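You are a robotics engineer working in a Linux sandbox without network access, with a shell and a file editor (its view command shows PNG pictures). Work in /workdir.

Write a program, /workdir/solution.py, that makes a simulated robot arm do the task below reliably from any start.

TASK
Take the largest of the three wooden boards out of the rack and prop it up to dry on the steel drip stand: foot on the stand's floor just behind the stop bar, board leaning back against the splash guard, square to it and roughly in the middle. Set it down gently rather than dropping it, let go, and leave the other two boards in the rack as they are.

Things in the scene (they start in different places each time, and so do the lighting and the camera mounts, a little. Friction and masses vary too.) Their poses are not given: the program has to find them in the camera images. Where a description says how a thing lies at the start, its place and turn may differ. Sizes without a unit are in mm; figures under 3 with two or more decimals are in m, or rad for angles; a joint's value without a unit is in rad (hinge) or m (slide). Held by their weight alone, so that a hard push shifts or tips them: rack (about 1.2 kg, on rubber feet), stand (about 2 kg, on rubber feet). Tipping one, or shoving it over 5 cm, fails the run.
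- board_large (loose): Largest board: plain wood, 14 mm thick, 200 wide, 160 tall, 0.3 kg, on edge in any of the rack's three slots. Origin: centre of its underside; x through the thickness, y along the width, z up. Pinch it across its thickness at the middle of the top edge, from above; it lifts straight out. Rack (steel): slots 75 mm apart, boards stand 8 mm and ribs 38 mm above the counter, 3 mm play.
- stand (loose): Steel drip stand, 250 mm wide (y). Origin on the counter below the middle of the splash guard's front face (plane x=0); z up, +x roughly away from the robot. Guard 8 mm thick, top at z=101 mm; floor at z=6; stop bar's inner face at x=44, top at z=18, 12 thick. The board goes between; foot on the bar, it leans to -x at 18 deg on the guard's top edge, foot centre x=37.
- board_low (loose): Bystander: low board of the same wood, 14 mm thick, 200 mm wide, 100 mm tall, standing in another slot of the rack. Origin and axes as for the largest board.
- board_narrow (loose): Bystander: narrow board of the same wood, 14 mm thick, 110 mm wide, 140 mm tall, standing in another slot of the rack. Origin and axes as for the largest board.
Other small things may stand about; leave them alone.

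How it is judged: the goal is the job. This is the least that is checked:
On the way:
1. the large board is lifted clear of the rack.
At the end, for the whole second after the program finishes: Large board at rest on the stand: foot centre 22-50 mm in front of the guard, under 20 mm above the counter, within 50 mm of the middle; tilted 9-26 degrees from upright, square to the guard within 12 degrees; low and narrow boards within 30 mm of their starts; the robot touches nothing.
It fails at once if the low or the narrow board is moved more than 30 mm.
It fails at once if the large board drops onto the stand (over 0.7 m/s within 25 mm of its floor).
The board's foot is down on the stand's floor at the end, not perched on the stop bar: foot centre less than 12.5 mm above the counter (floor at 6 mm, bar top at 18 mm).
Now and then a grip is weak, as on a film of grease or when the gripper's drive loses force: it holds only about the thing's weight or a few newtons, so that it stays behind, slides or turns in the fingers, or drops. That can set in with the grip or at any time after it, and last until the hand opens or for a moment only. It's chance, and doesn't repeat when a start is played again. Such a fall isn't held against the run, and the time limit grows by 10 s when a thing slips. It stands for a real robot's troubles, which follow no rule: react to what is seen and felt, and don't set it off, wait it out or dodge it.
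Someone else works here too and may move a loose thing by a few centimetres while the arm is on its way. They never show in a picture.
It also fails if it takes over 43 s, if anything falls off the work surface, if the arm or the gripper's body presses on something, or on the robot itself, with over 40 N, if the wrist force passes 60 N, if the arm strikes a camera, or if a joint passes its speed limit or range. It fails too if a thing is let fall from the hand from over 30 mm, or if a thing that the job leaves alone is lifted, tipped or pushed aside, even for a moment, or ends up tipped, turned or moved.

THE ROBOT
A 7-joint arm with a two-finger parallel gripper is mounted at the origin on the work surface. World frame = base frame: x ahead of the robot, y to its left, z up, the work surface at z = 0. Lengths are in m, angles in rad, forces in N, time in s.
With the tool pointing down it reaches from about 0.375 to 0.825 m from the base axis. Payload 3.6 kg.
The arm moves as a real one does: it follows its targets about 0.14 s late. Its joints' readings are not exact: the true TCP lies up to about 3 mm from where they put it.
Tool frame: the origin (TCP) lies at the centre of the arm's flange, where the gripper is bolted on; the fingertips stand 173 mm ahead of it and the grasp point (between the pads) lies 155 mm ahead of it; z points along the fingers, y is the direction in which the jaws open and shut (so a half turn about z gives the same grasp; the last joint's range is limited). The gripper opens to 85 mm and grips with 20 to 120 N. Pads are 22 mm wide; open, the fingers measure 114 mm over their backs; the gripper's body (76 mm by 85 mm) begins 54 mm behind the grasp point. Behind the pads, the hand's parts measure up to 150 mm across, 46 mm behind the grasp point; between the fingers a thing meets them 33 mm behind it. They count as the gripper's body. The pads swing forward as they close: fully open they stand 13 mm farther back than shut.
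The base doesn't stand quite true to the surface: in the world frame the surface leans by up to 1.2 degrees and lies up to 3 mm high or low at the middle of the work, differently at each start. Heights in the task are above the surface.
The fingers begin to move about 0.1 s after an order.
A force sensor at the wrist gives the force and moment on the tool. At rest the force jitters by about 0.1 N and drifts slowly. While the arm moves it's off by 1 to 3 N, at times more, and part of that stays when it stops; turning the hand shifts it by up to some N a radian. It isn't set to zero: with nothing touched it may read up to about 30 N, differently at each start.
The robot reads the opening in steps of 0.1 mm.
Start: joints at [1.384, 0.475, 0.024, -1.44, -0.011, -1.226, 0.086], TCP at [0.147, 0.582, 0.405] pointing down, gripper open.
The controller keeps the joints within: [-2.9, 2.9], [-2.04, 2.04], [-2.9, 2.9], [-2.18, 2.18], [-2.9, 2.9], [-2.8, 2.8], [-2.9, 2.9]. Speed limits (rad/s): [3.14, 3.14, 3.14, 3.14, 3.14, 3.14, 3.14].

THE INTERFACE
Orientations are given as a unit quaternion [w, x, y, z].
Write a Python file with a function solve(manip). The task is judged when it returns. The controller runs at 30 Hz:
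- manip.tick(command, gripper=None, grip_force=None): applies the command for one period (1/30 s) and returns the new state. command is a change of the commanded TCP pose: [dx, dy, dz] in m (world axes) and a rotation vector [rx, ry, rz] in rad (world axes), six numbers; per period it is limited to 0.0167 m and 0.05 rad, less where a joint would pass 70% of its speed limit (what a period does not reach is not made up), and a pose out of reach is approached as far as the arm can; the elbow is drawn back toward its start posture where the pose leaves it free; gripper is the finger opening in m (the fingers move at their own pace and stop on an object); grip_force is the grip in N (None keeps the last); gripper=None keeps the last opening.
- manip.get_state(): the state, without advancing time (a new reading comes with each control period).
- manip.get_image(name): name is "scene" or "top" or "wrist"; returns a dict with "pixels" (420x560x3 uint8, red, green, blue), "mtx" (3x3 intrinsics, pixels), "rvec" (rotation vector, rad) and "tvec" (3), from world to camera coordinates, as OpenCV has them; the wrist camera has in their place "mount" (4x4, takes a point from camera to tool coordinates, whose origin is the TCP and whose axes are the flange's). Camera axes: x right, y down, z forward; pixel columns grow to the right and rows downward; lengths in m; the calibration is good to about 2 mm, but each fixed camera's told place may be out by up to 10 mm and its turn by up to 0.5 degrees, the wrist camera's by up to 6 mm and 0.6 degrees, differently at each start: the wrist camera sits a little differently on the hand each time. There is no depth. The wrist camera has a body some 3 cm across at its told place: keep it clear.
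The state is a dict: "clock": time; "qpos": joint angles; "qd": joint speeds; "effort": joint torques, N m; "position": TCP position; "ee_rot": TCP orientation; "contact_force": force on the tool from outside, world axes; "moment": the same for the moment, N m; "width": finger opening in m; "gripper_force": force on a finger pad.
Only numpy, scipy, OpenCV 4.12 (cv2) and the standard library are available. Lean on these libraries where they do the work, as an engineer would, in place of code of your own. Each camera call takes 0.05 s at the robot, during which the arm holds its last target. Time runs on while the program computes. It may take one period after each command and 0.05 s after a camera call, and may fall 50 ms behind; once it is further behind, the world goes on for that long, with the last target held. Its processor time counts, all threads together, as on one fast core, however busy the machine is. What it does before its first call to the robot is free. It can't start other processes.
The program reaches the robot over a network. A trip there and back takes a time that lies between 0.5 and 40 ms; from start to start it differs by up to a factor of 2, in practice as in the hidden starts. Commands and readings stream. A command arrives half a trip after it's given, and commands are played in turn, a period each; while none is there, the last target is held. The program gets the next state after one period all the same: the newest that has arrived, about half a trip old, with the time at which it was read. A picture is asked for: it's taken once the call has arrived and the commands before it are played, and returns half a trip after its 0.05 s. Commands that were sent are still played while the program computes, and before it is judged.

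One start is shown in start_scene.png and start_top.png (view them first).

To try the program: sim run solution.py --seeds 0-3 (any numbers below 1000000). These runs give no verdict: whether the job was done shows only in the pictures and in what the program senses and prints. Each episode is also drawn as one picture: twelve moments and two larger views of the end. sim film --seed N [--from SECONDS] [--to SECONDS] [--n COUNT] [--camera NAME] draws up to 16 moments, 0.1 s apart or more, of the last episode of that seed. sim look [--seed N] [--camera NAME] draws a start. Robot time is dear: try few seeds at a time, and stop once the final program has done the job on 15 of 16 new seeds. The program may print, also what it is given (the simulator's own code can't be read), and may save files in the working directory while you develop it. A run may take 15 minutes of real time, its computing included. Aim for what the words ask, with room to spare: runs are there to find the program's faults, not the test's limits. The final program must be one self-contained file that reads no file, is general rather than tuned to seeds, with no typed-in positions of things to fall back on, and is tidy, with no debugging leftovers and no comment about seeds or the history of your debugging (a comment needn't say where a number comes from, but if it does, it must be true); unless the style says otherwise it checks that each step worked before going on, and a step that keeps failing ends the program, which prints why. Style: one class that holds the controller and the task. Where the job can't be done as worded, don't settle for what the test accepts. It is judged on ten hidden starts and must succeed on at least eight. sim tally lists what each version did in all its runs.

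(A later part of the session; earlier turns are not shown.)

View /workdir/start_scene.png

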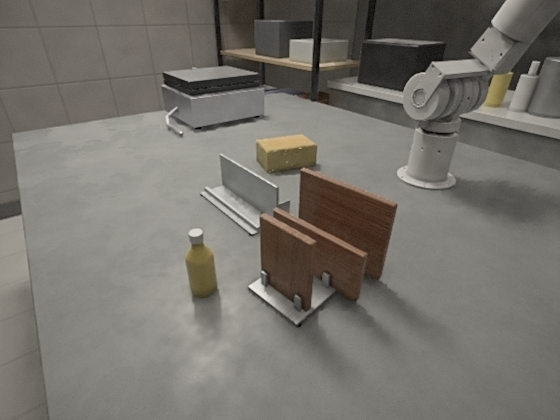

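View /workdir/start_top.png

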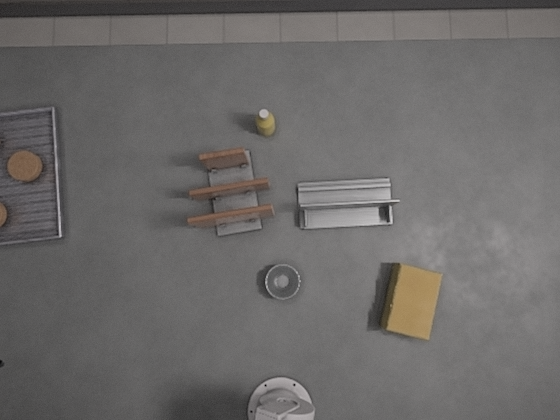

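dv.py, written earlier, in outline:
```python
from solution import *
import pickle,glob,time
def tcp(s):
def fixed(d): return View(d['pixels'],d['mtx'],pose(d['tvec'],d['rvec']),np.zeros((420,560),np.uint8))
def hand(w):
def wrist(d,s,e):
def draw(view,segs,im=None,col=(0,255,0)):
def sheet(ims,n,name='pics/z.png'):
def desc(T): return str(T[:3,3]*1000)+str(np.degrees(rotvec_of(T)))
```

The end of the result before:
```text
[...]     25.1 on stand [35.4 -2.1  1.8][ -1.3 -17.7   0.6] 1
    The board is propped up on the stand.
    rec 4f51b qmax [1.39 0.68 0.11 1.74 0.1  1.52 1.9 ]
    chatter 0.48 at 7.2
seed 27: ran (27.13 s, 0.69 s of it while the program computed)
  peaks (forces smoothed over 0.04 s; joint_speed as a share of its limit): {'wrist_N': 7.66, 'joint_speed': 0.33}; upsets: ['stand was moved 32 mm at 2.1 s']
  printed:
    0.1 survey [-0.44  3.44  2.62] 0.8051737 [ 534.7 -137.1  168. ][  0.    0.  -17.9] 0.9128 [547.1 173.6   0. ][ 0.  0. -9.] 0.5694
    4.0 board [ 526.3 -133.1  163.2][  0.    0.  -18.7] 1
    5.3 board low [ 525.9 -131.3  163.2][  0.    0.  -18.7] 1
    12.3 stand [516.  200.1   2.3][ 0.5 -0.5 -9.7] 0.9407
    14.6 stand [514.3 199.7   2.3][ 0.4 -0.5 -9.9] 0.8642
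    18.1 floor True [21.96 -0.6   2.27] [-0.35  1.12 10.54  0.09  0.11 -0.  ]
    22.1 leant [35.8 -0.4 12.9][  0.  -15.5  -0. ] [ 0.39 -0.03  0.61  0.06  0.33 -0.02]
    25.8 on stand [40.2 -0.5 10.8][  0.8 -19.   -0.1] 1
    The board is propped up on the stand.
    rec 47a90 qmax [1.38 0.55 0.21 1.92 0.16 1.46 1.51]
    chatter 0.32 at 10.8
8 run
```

```bash
cd /workdir; cat > v4.py <<'E'
from dv import *
import sys
out=[]
for n in sys.argv[1:]:
    ev,V=load(n);k=-1;c=0
    for e in ev:
        if e[0]=='im' and e[1]=='wrist': k+=1
        if e[0]=='log' and e[2][0]=='stand' and c<2:
            c+=1;S=e[2][1];v=without_wood(V[k][0]);out.append(draw(v,apply(S,STAND_EDGES))[:800,250:800])
        if e[0]=='log' and e[2][0]=='on stand':
            out.append(cv2.resize(V[k][0].pixels,None,fx=2,fy=2)[:800,250:800])
            out.append(cv2.resize(np.dstack([(woodiness(V[k][0],.13)*255).astype(np.uint8)]*3),None,fx=2,fy=2)[:800,250:800])
sheet(out,3)
E
python3 v4.py 76f52 47cf5; grep -A45 "^seed 25" o1.txt
```

View /workdir/pics/z.png

```text
seed 25: stopped at 43.00 s: out of time (43.0 s, 0.54 s of it while the program computed)
  peaks (forces smoothed over 0.04 s; joint_speed as a share of its limit): {'wrist_N': 9.63, 'joint_speed': 0.37}
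  printed:
    0.1 survey [-3.38 -3.62  0.37] 0.8345356 [629.  259.8 168. ][0.  0.  7.5] 0.9264 [ 576.7 -360.3    0. ][0. 0. 9.] 0.5664
    3.2 board [639.7 263.  159.5][0.  0.  9.9] 1
    4.8 board low [640.9 264.8 159.5][ 0.  0. 10.] 1
    7.3 closed [-0.21  0.24  4.5   0.04  0.15 -0.  ] 0.0135 47.35
    7.4 ref [0.3 0.2 0. ][0.  0.  0.1] 1
    8.4 held [0.  0.1 0.5][-0.4 -0.   0. ] 1 [ 0.36 -0.06 -2.31  0.01  0.01  0.01] 0.0135 46.47
    12.7 held [ 0.  -0.1  1.1][-0.4 -0.   0. ] 1 [ 0.23 -0.19 -2.27  0.01  0.01 -0.  ] 0.0135 46.52
    12.7 stand [ 578.5 -366.7   -6.8][-0.2 -0.9 10.5] 0.7938
    15.0 held [0.  0.1 0.5][-0.4 -0.   0. ] 1 [ 0.06  0.22 -0.17 -0.    0.    0.01] 0.0135 46.53
    15.0 stand [ 584.  -365.8   -6.8][-0.2 -1.  10.4] 0.7391
    17.9 held [ 0. -0.  1.][-0.5 -0.   0. ] 1 [-0.71  1.26  8.65  0.34  0.32  0.  ] 0.0135 47.69
    17.9 floor True [22.28 -0.78  8.1 ] [-0.71  1.26  8.65  0.34  0.32  0.  ]
    19.6 bar True [38.27 -0.62 10.46] [-3.35 -0.21  0.67 -0.06  0.95  0.01]
    20.1 bar True [37.58  0.43  7.88] [ 0.18 -0.01  0.04 -0.03  0.09 -0.03]
    21.9 leant [36.1 -0.1 12.5][  0.  -15.5  -0. ] [ 0.2  -0.09 -0.16 -0.02  0.32  0.07]
    22.8 down True [36.28 -0.96  7.98] [-1.3   0.54  6.66  0.13  0.19  0.11]
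    23.3 open [ 0.29  0.1   2.17 -0.01  0.17  0.07]
    25.6 on stand [32.4 -2.2 17.1][  1.  -15.1  -0.6] 1
    27.2 board low [ 573.2 -370.9  167. ][  2.2 -14.9  10.4] 1
    29.8 closed [ 0.57 -0.03  5.69  0.26 -0.64  0.02] 0.0135 47.27
    29.9 ref [-0.9  0.   0. ][0.  0.  0.1] 1
    30.9 held [-0.   0.1  3.4][-1.4 -0.   0. ] 1 [ 0.01 -0.09 -2.61 -0.05  0.16  0.01] 0.0135 46.3
    33.5 held [-0.  -0.1  3.4][-0.9 -0.   0. ] 1 [ 0.21  0.14 -0.16  0.07 -0.32 -0.07] 0.0135 46.17
    33.5 stand [ 582.5 -368.2   -4.7][-0.3 -0.1 10.3] 0.7206
    Trying again: the board hit the stand on its way in
    38.1 held [ 0.  -0.2  3. ][-0.3 -0.   0. ] 1 [ 0.18  0.24 -0.16 -0.   -0.   -0.  ] 0.0135 46.15
    38.1 stand [ 584.6 -365.6   -4.7][-0.2 -0.3 10.4] 0.8261
    Trying again: the board hit the stand on its way in
    42.3 held [ 0.  -0.1  3.5][-0.7 -0.   0. ] 1 [ 0.31 -0.13 -0.24  0.01 -0.02 -0.  ] 0.0135 46.24
    42.3 stand [ 580.4 -366.3   -4.7][-0.3  1.9 10.9] 0.8125
    rec 47cf5 qmax [1.39 0.8  0.16 1.49 0.15 1.63 2.41]
    chatter 0.47 at 2.2
seed 26: ran (26.42 s, 0.37 s of it while the program computed)
  peaks (forces smoothed over 0.04 s; joint_speed as a share of its limit): {'wrist_N': 11.97, 'joint_speed': 0.38}
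  printed:
    0.1 survey [-5.44 -1.19 -0.75] 0.836193 [518.4 202.4 168. ][  0.    0.  -14.7] 0.904 [ 535.4 -285.2    0. ][  0.   0. -12.] 0.5615
    2.9 board [526.6 200.  161.5][  0.    0.  -14.7] 1
    4.4 board low [527.4 199.6 161.5][  0.    0.  -14.8] 1
    6.7 closed [-0.63  0.2   8.3   0.08  0.18 -0.08] 0.0135 47.49
    6.8 ref [0.  1.1 0. ][ 0.   0.  -0.1] 1
    7.8 held [ 0.   0.3 -0.4][0. 0. 0.] 1 [ 0.17 -0.2  -2.6  -0.   -0.    0.  ] 0.0135 45.93
    11.7 held [-0.   0.4 -0.6][ 0.1 -0.   0. ] 1 [ 0.22 -0.09 -2.74  0.01  0.02 -0.01] 0.0135 45.94
    11.7 stand [ 545.6 -295.5   -1.1][ -0.3   0.4 -11.4] 1
--
seed 25 drawn, picture: /workdir/pics/film_37_25.png
seed 26 drawn, picture: /workdir/pics/film_37_26.png
seed 27 drawn, picture: /workdir/pics/film_37_27.png
8 run
```

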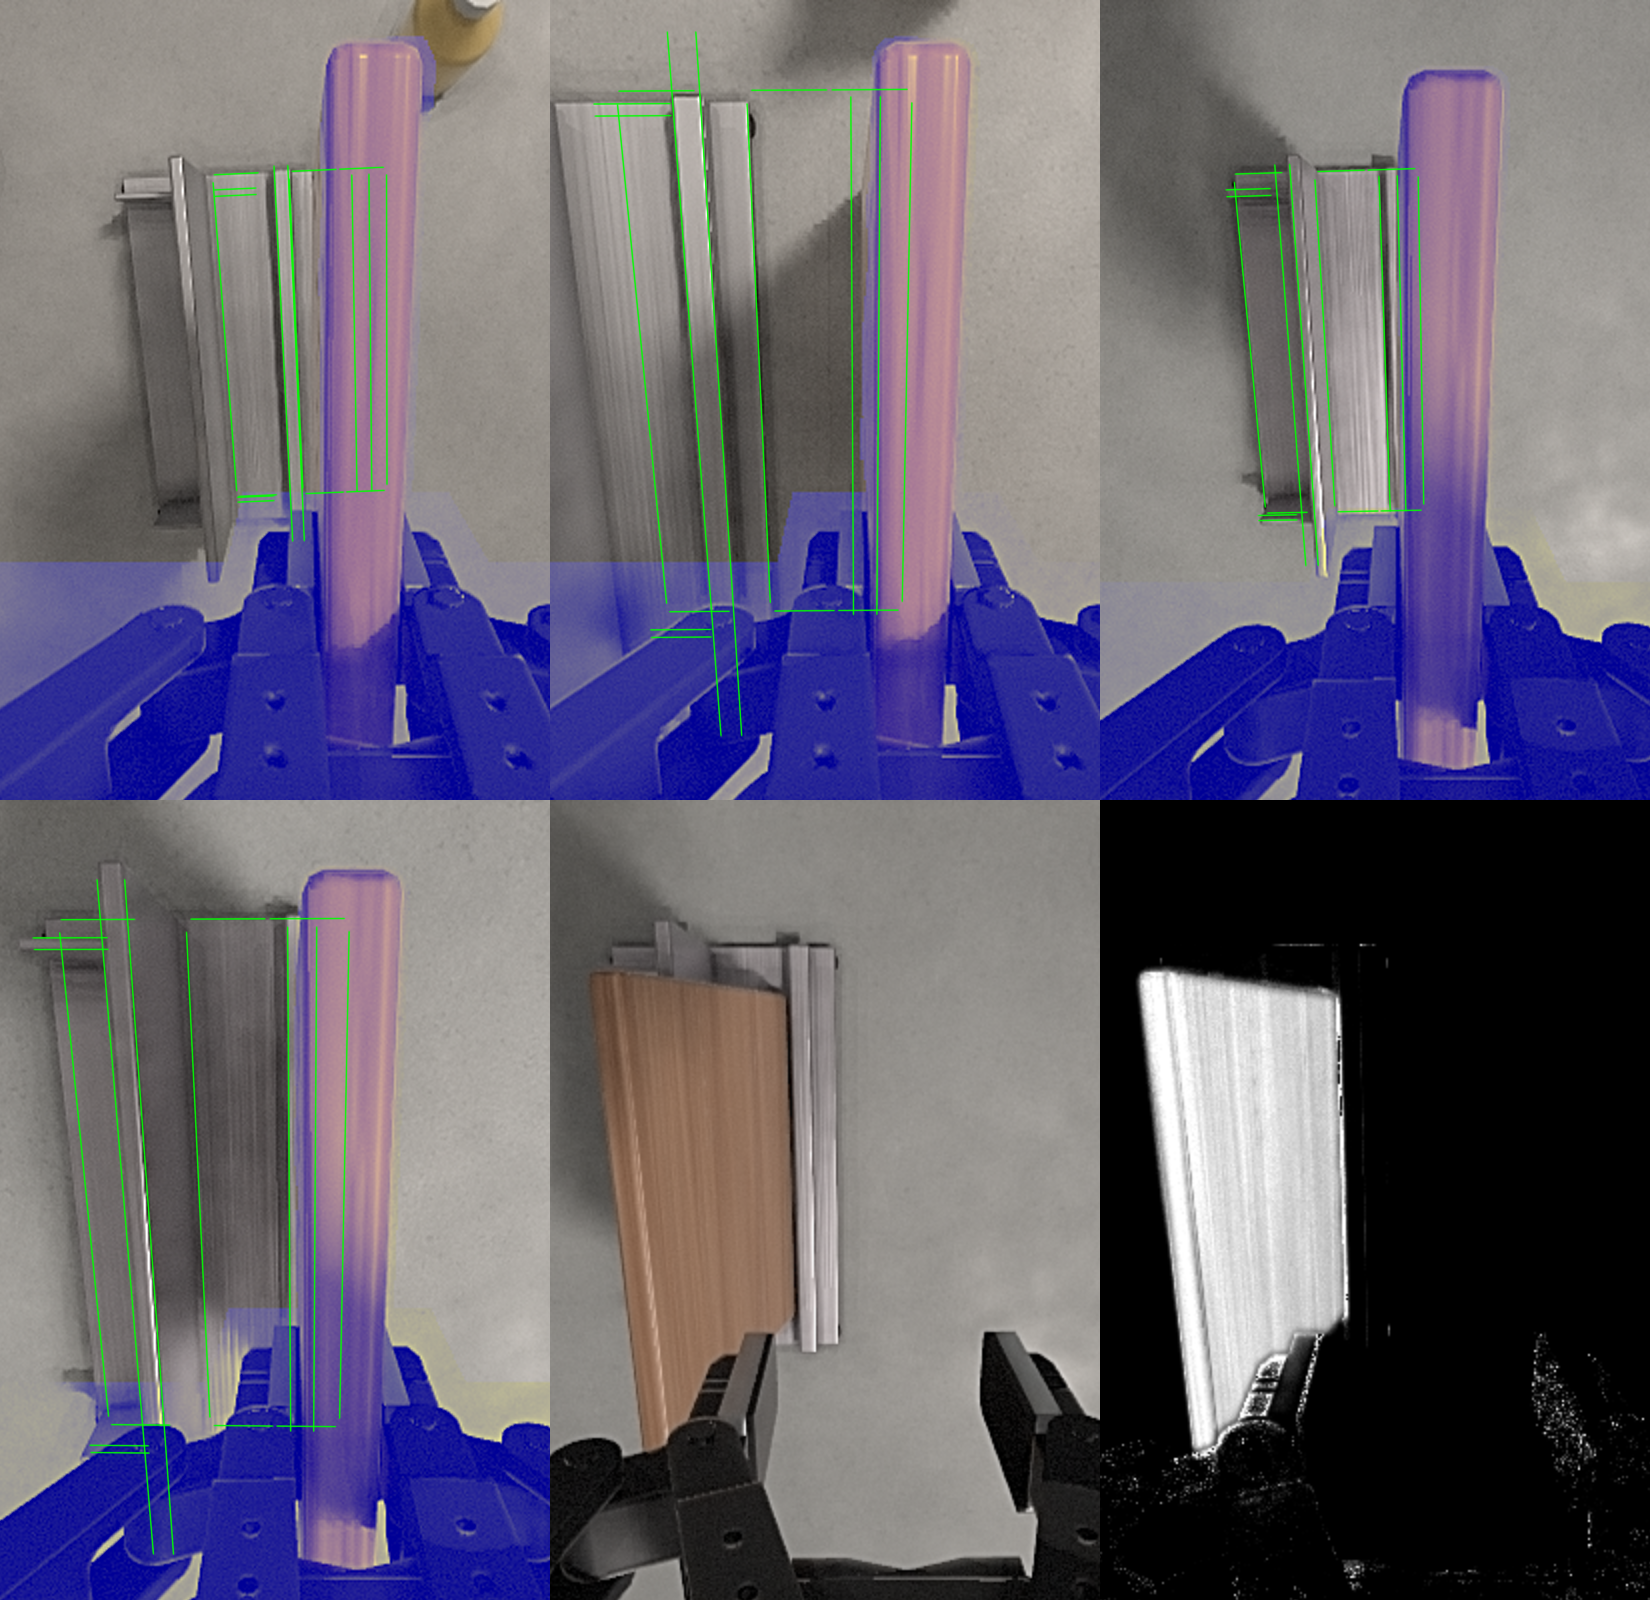

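```bash
cd /workdir; cat > mk.py <<'E'
from dv import *
import os
cases=[];out=[]
for f in sorted(glob.glob('d2/*')):
    L=pickle.load(open(f,'rb'));_,s,I=L['im'][0];w=I['wrist']
    e,sc=mount_error(View(w['pixels'],w['mtx'],np.linalg.inv(w['mount']),None),s['width'])
    tag,s,I=L['im'][3];v=wrist(I['wrist'],s,e);cases.append((f[3:6],v,upright(fit_stand(v,L['S'],.005)[0]),1))
for f in sorted(glob.glob('rec/*')):
    n=f[4:9];ev,V=load(n);k=-1;c=0
    for e in ev:
        if e[0]=='im' and e[1]=='wrist': k+=1
        if e[0]=='log' and e[2][0]=='survey': S0=e[2][5]
        if e[0]=='log' and e[2][0]=='stand' and c<2:
            c+=1;S=upright(e[2][1]);v=V[k][0]
            if n=='76f52':
                if c==2: continue
                vv=without_wood(v);S,_=search_stand(vv,S0,(.02,.03),.002,np.radians(np.arange(-5,6)));S=upright(fit_edges(vv,brightness(vv),S,lambda T:STAND_EDGES,(.005,.005,.005,.005,.005,.02),(4,3,2),.05,False)[0])
            cases.append((n,v,S,c==1))
pickle.dump(cases,open('cases.pkl','wb'))
sheet([cv2.resize(draw(v,apply(S,STAND_EDGES))[40:640,280:700],None,fx=.7,fy=.7,interpolation=cv2.INTER_AREA) for n,v,S,h in cases[4:]],7)
print(len(cases),[c[0] for c in cases[4:]])
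E
python3 mk.py
```

View /workdir/pics/z.png

```text
31 ['32e39', '32e39', '3a726', '3a726', '3de1d', '3de1d', '47a90', '47a90', '47cf5', '47cf5', '4e01c', '4e01c', '4f51b', '4f51b', '6d21b', '6d21b', '71672', '71672', '76f52', 'acbae', 'acbae', 'cb39a', 'cb39a', 'cba1d', 'cba1d', 'cc23f', 'cc23f']
```

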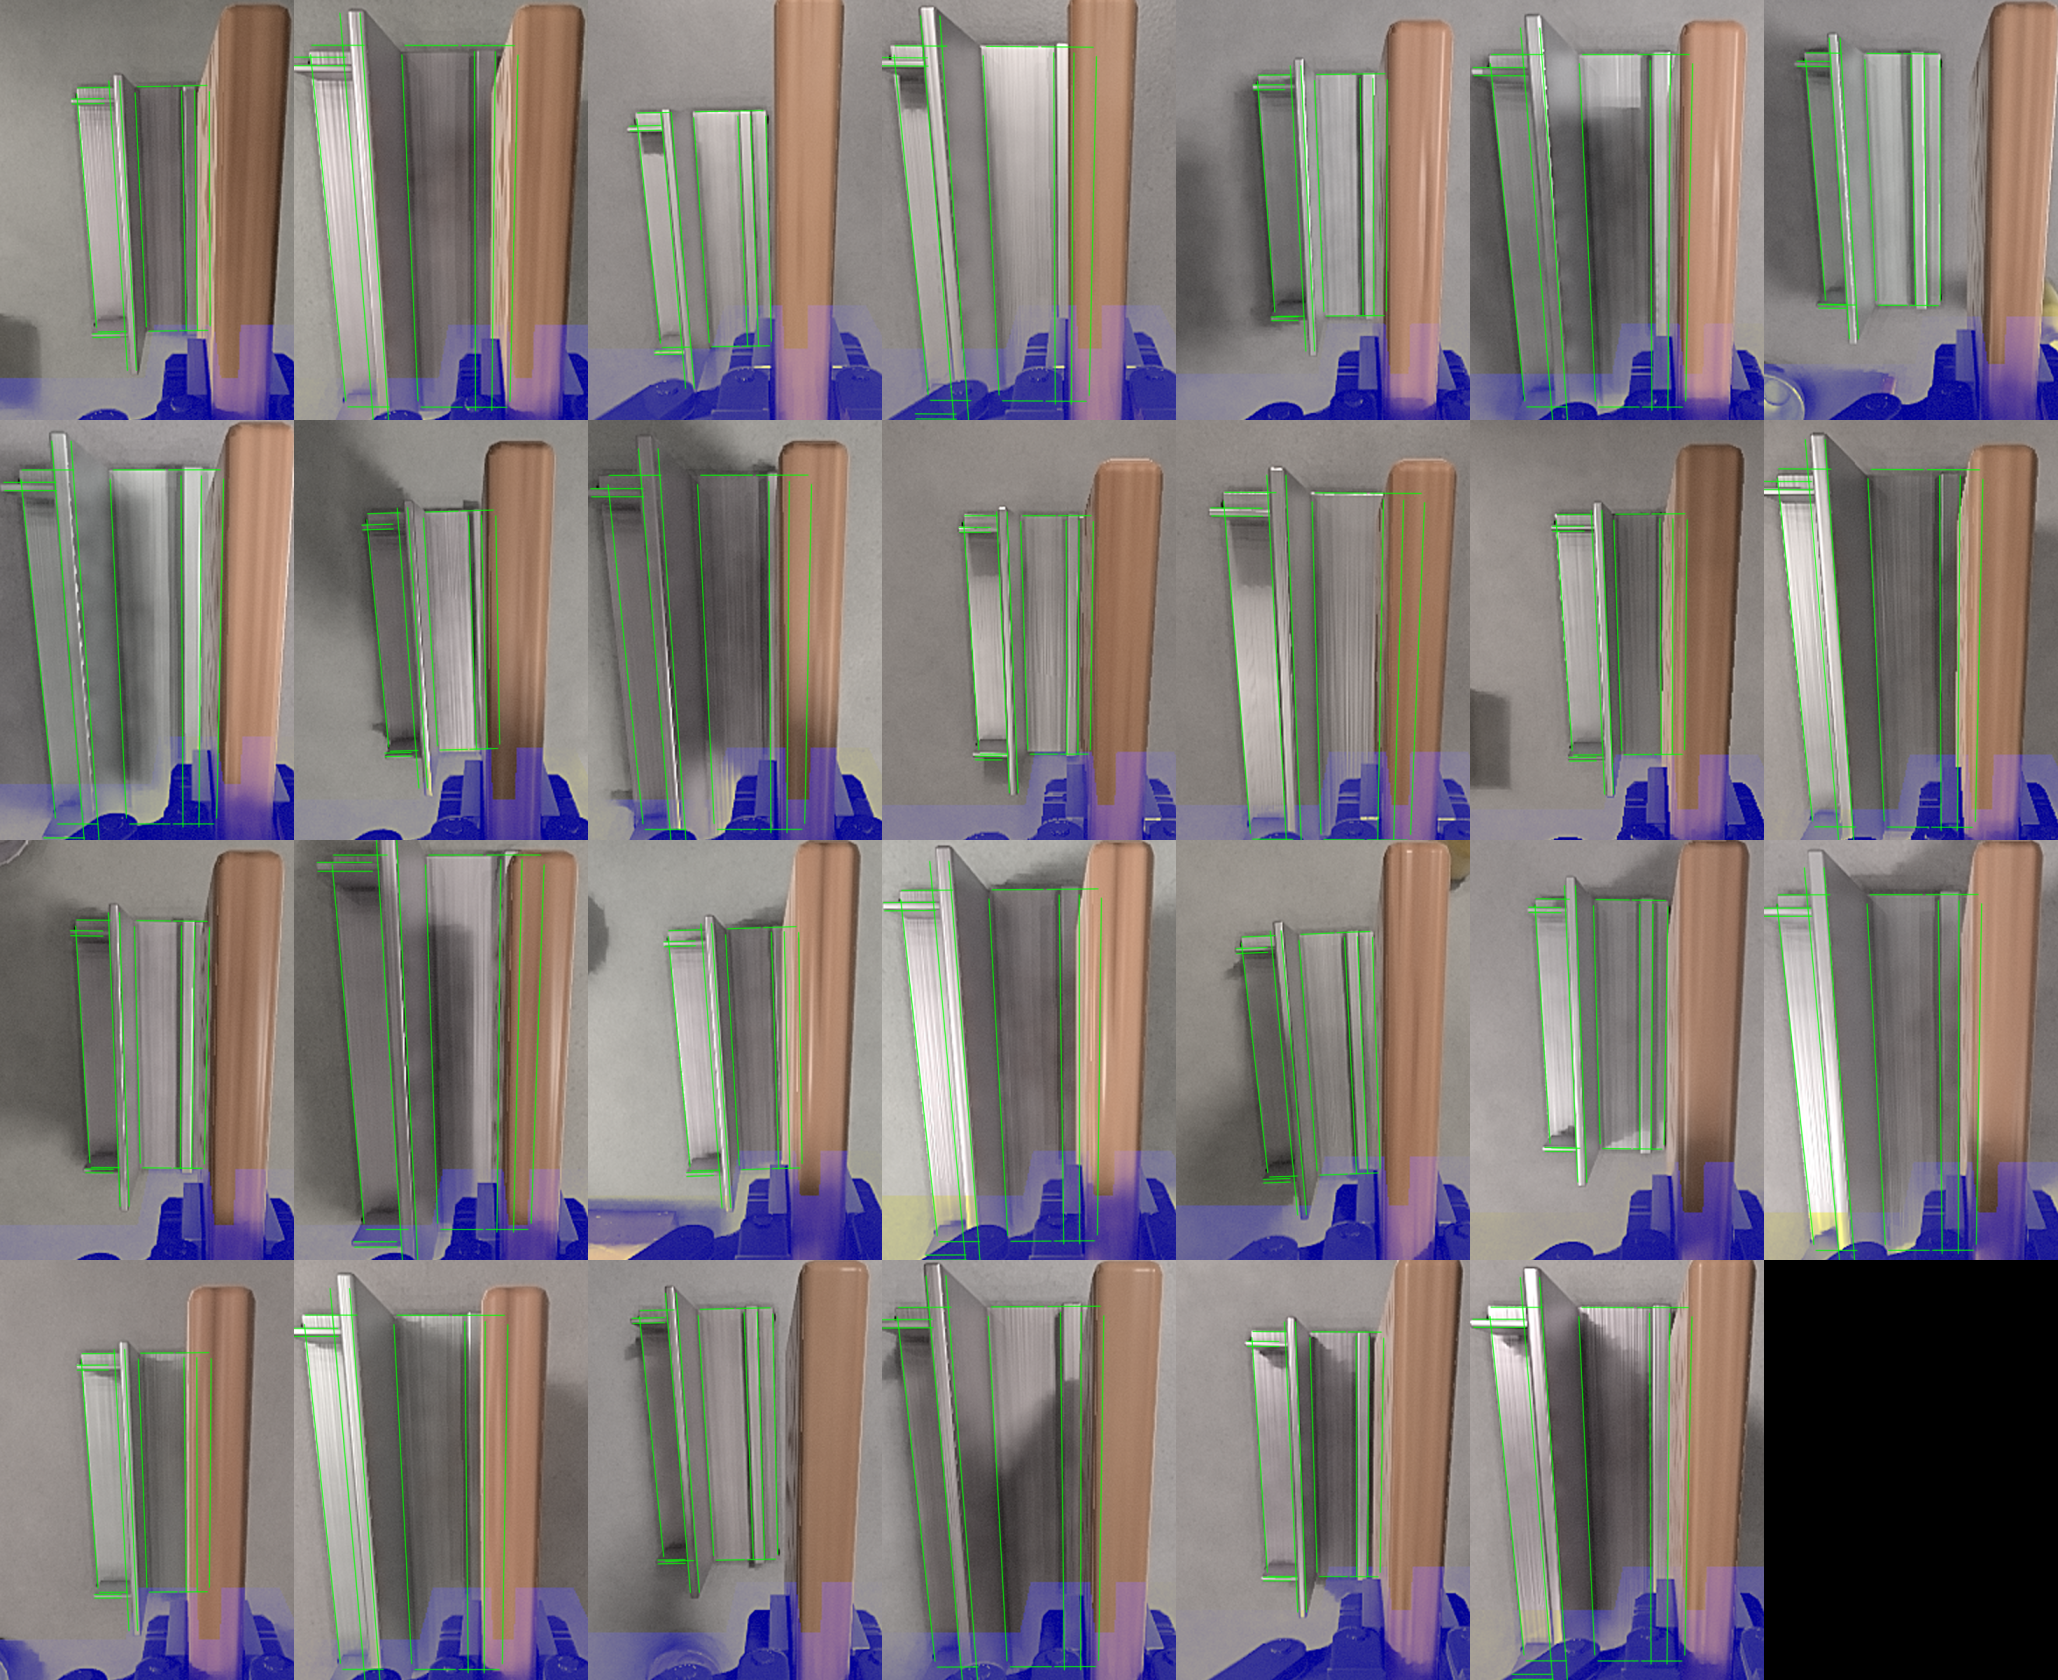

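```bash
cd /workdir; cat > t8.py <<'E'
from dv import *
cases=pickle.load(open('cases.pkl','rb'))
G=shift(z=GRASP_POINT - GRASP_DEPTH)@turn(z=np.pi/2)@turn(x=np.pi)
CLEAR=np.array([[(x,y,FLOOR_Z),(x,y+.08,FLOOR_Z)] for x in(-.075,-.087,-.099,-.111,.084,.096,.108,.12) for y in(-.12,-.04,.04)])
def maps(view,guess,yaws,sc,cell=.002,reach=(.07,.06)):
    layers = np.dstack([brightness(view), (view.hidden == 0).astype(np.float32)])
    nx, ny = (np.asarray(reach) / cell).astype(int)
    mx, my = int(0.13 / cell), int(0.135 / cell)
    grid = np.array([[cell, 0, -(nx + mx) * cell], [0, cell, -(ny + my) * cell], [0, 0, 1]])
    size = (2 * (nx + mx) + 1, 2 * (ny + my) + 1);R=[]
    for yaw in yaws:
        T=guess@turn(z=yaw);M={};acc=np.zeros((6,2*ny+1,2*nx+1),np.float32)
        for k,(a,b) in enumerate(np.r_[STAND_EDGES,CLEAR]):
            key = z, along_y = a[2], a[0] == b[0]
            if key not in M:
                gray, clear = cv2.split(cv2.warpPerspective(layers, plane_map(view, T @ shift(z=z)) @ grid, size,flags=cv2.WARP_INVERSE_MAP | cv2.INTER_LINEAR))
                clear = cv2.erode(clear, None)
                step = cv2.Sobel(gray, -1, int(along_y), int(not along_y),scale=sc)
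                n = round(np.linalg.norm(b - a) / cell) | 1
                strip = (1, n) if along_y else (n, 1)
                step = np.abs(cv2.blur(np.clip(step, -1, 1) * clear, strip))
                M[key] = step, cv2.blur(clear, strip),cv2.dilate(step,np.ones((1,7))),cv2.dilate(step,np.ones((3,3)))
            i, j = np.round((a + b)[:2] / 2 / cell).astype(int) + (mx, my)
            w = np.s_[j:j + 2 * ny + 1, i:i + 2 * nx + 1]
            if k<len(STAND_EDGES): acc[0]+=M[key][0][w];acc[1]+=M[key][1][w];acc[4]+=M[key][3][w]
            else: acc[2]+=M[key][2][w];acc[3]+=M[key][1][w]
        R.append(acc)
    return np.array(R).transpose(1,0,2,3),(np.arange(2*nx+1)-nx)*cell,(np.arange(2*ny+1)-ny)*cell
VAR={'cur':lambda a:a[0]/(a[1]+5),'k15':lambda a:a[0]/(a[1]+15),'llr.25':lambda a:a[0]-.25*a[1],
 'cur-.01':lambda a:a[0]/(a[1]+5)-.01*a[2],'cur-.02':lambda a:a[0]/(a[1]+5)-.02*a[2],'k15-.02':lambda a:a[0]/(a[1]+15)-.02*a[2],'k15-.04':lambda a:a[0]/(a[1]+15)-.04*a[2],'dil k15-.02':lambda a:a[4]/(a[1]+15)-.02*a[2],'dil k15-.04':lambda a:a[4]/(a[1]+15)-.04*a[2]}
for sc in (1,2):
  res={k:[] for k in VAR}
  for n,v,S,h in cases:
    g=S.copy()
    if h: g[2,3]=0
    v=without_wood(v)
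    if len(n)==5:
        camT=np.linalg.inv(v.cam)
        # board model mask
        ev,V=load(n) if 0 else (None,None)
    a,xs,ys=maps(v,g,np.radians(np.arange(-6,7)),sc)
    near=(np.abs(xs)[None]<=.0081)&(np.abs(ys)[:,None]<.02)
    for k,f in VAR.items():
        s=f(a).max(0);res[k].append((s[near].max()-s[~near].max())/s[near].max())
  for k,r in res.items(): print(sc,k,(np.sort(r)[:8]*100).round(),round(np.median(r),2),cases[np.argmin(r)][0])
E
python3 t8.py
```

```text
1 cur [-3. -0.  0.  7.  7.  9. 14. 15.] 0.18 cba1d
1 k15 [ 0.  7.  9. 10. 13. 16. 16. 17.] 0.22 6d21b
1 llr.25 [-5. 19. 25. 26. 27. 28. 30. 30.] 0.34 6d21b
1 cur-.01 [ 7.  8. 10. 11. 14. 14. 14. 17.] 0.21 6d21b
1 cur-.02 [ 7. 13. 14. 17. 18. 18. 19. 19.] 0.22 6d21b
1 k15-.02 [-2.  7. 16. 18. 19. 20. 20. 22.] 0.24 6d21b
1 k15-.04 [-4.  4. 16. 19. 20. 21. 22. 22.] 0.25 6d21b
1 dil k15-.02 [ 4.  5. 12. 12. 14. 15. 15. 16.] 0.22 3a726
1 dil k15-.04 [ 5.  5.  8. 13. 15. 16. 16. 16.] 0.23 3a726
2 cur [ 3.  5.  9. 10. 13. 14. 14. 14.] 0.18 cba1d
2 k15 [ 9. 11. 12. 13. 14. 15. 16. 17.] 0.2 6d21b
2 llr.25 [ 8. 12. 20. 24. 25. 25. 26. 27.] 0.3 6d21b
2 cur-.01 [11. 11. 12. 13. 14. 14. 15. 15.] 0.2 6d21b
2 cur-.02 [11. 12. 13. 14. 15. 15. 17. 19.] 0.2 6d21b
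2 k15-.02 [ 6.  8. 14. 15. 17. 18. 19. 20.] 0.22 47cf5
2 k15-.04 [ 1.  4. 15. 15. 17. 19. 19. 21.] 0.23 47cf5
2 dil k15-.02 [ 3.  4.  4. 11. 13. 15. 16. 16.] 0.19 6d21b
2 dil k15-.04 [-2.  3.  5. 12. 13. 15. 16. 17.] 0.2 47cf5
```

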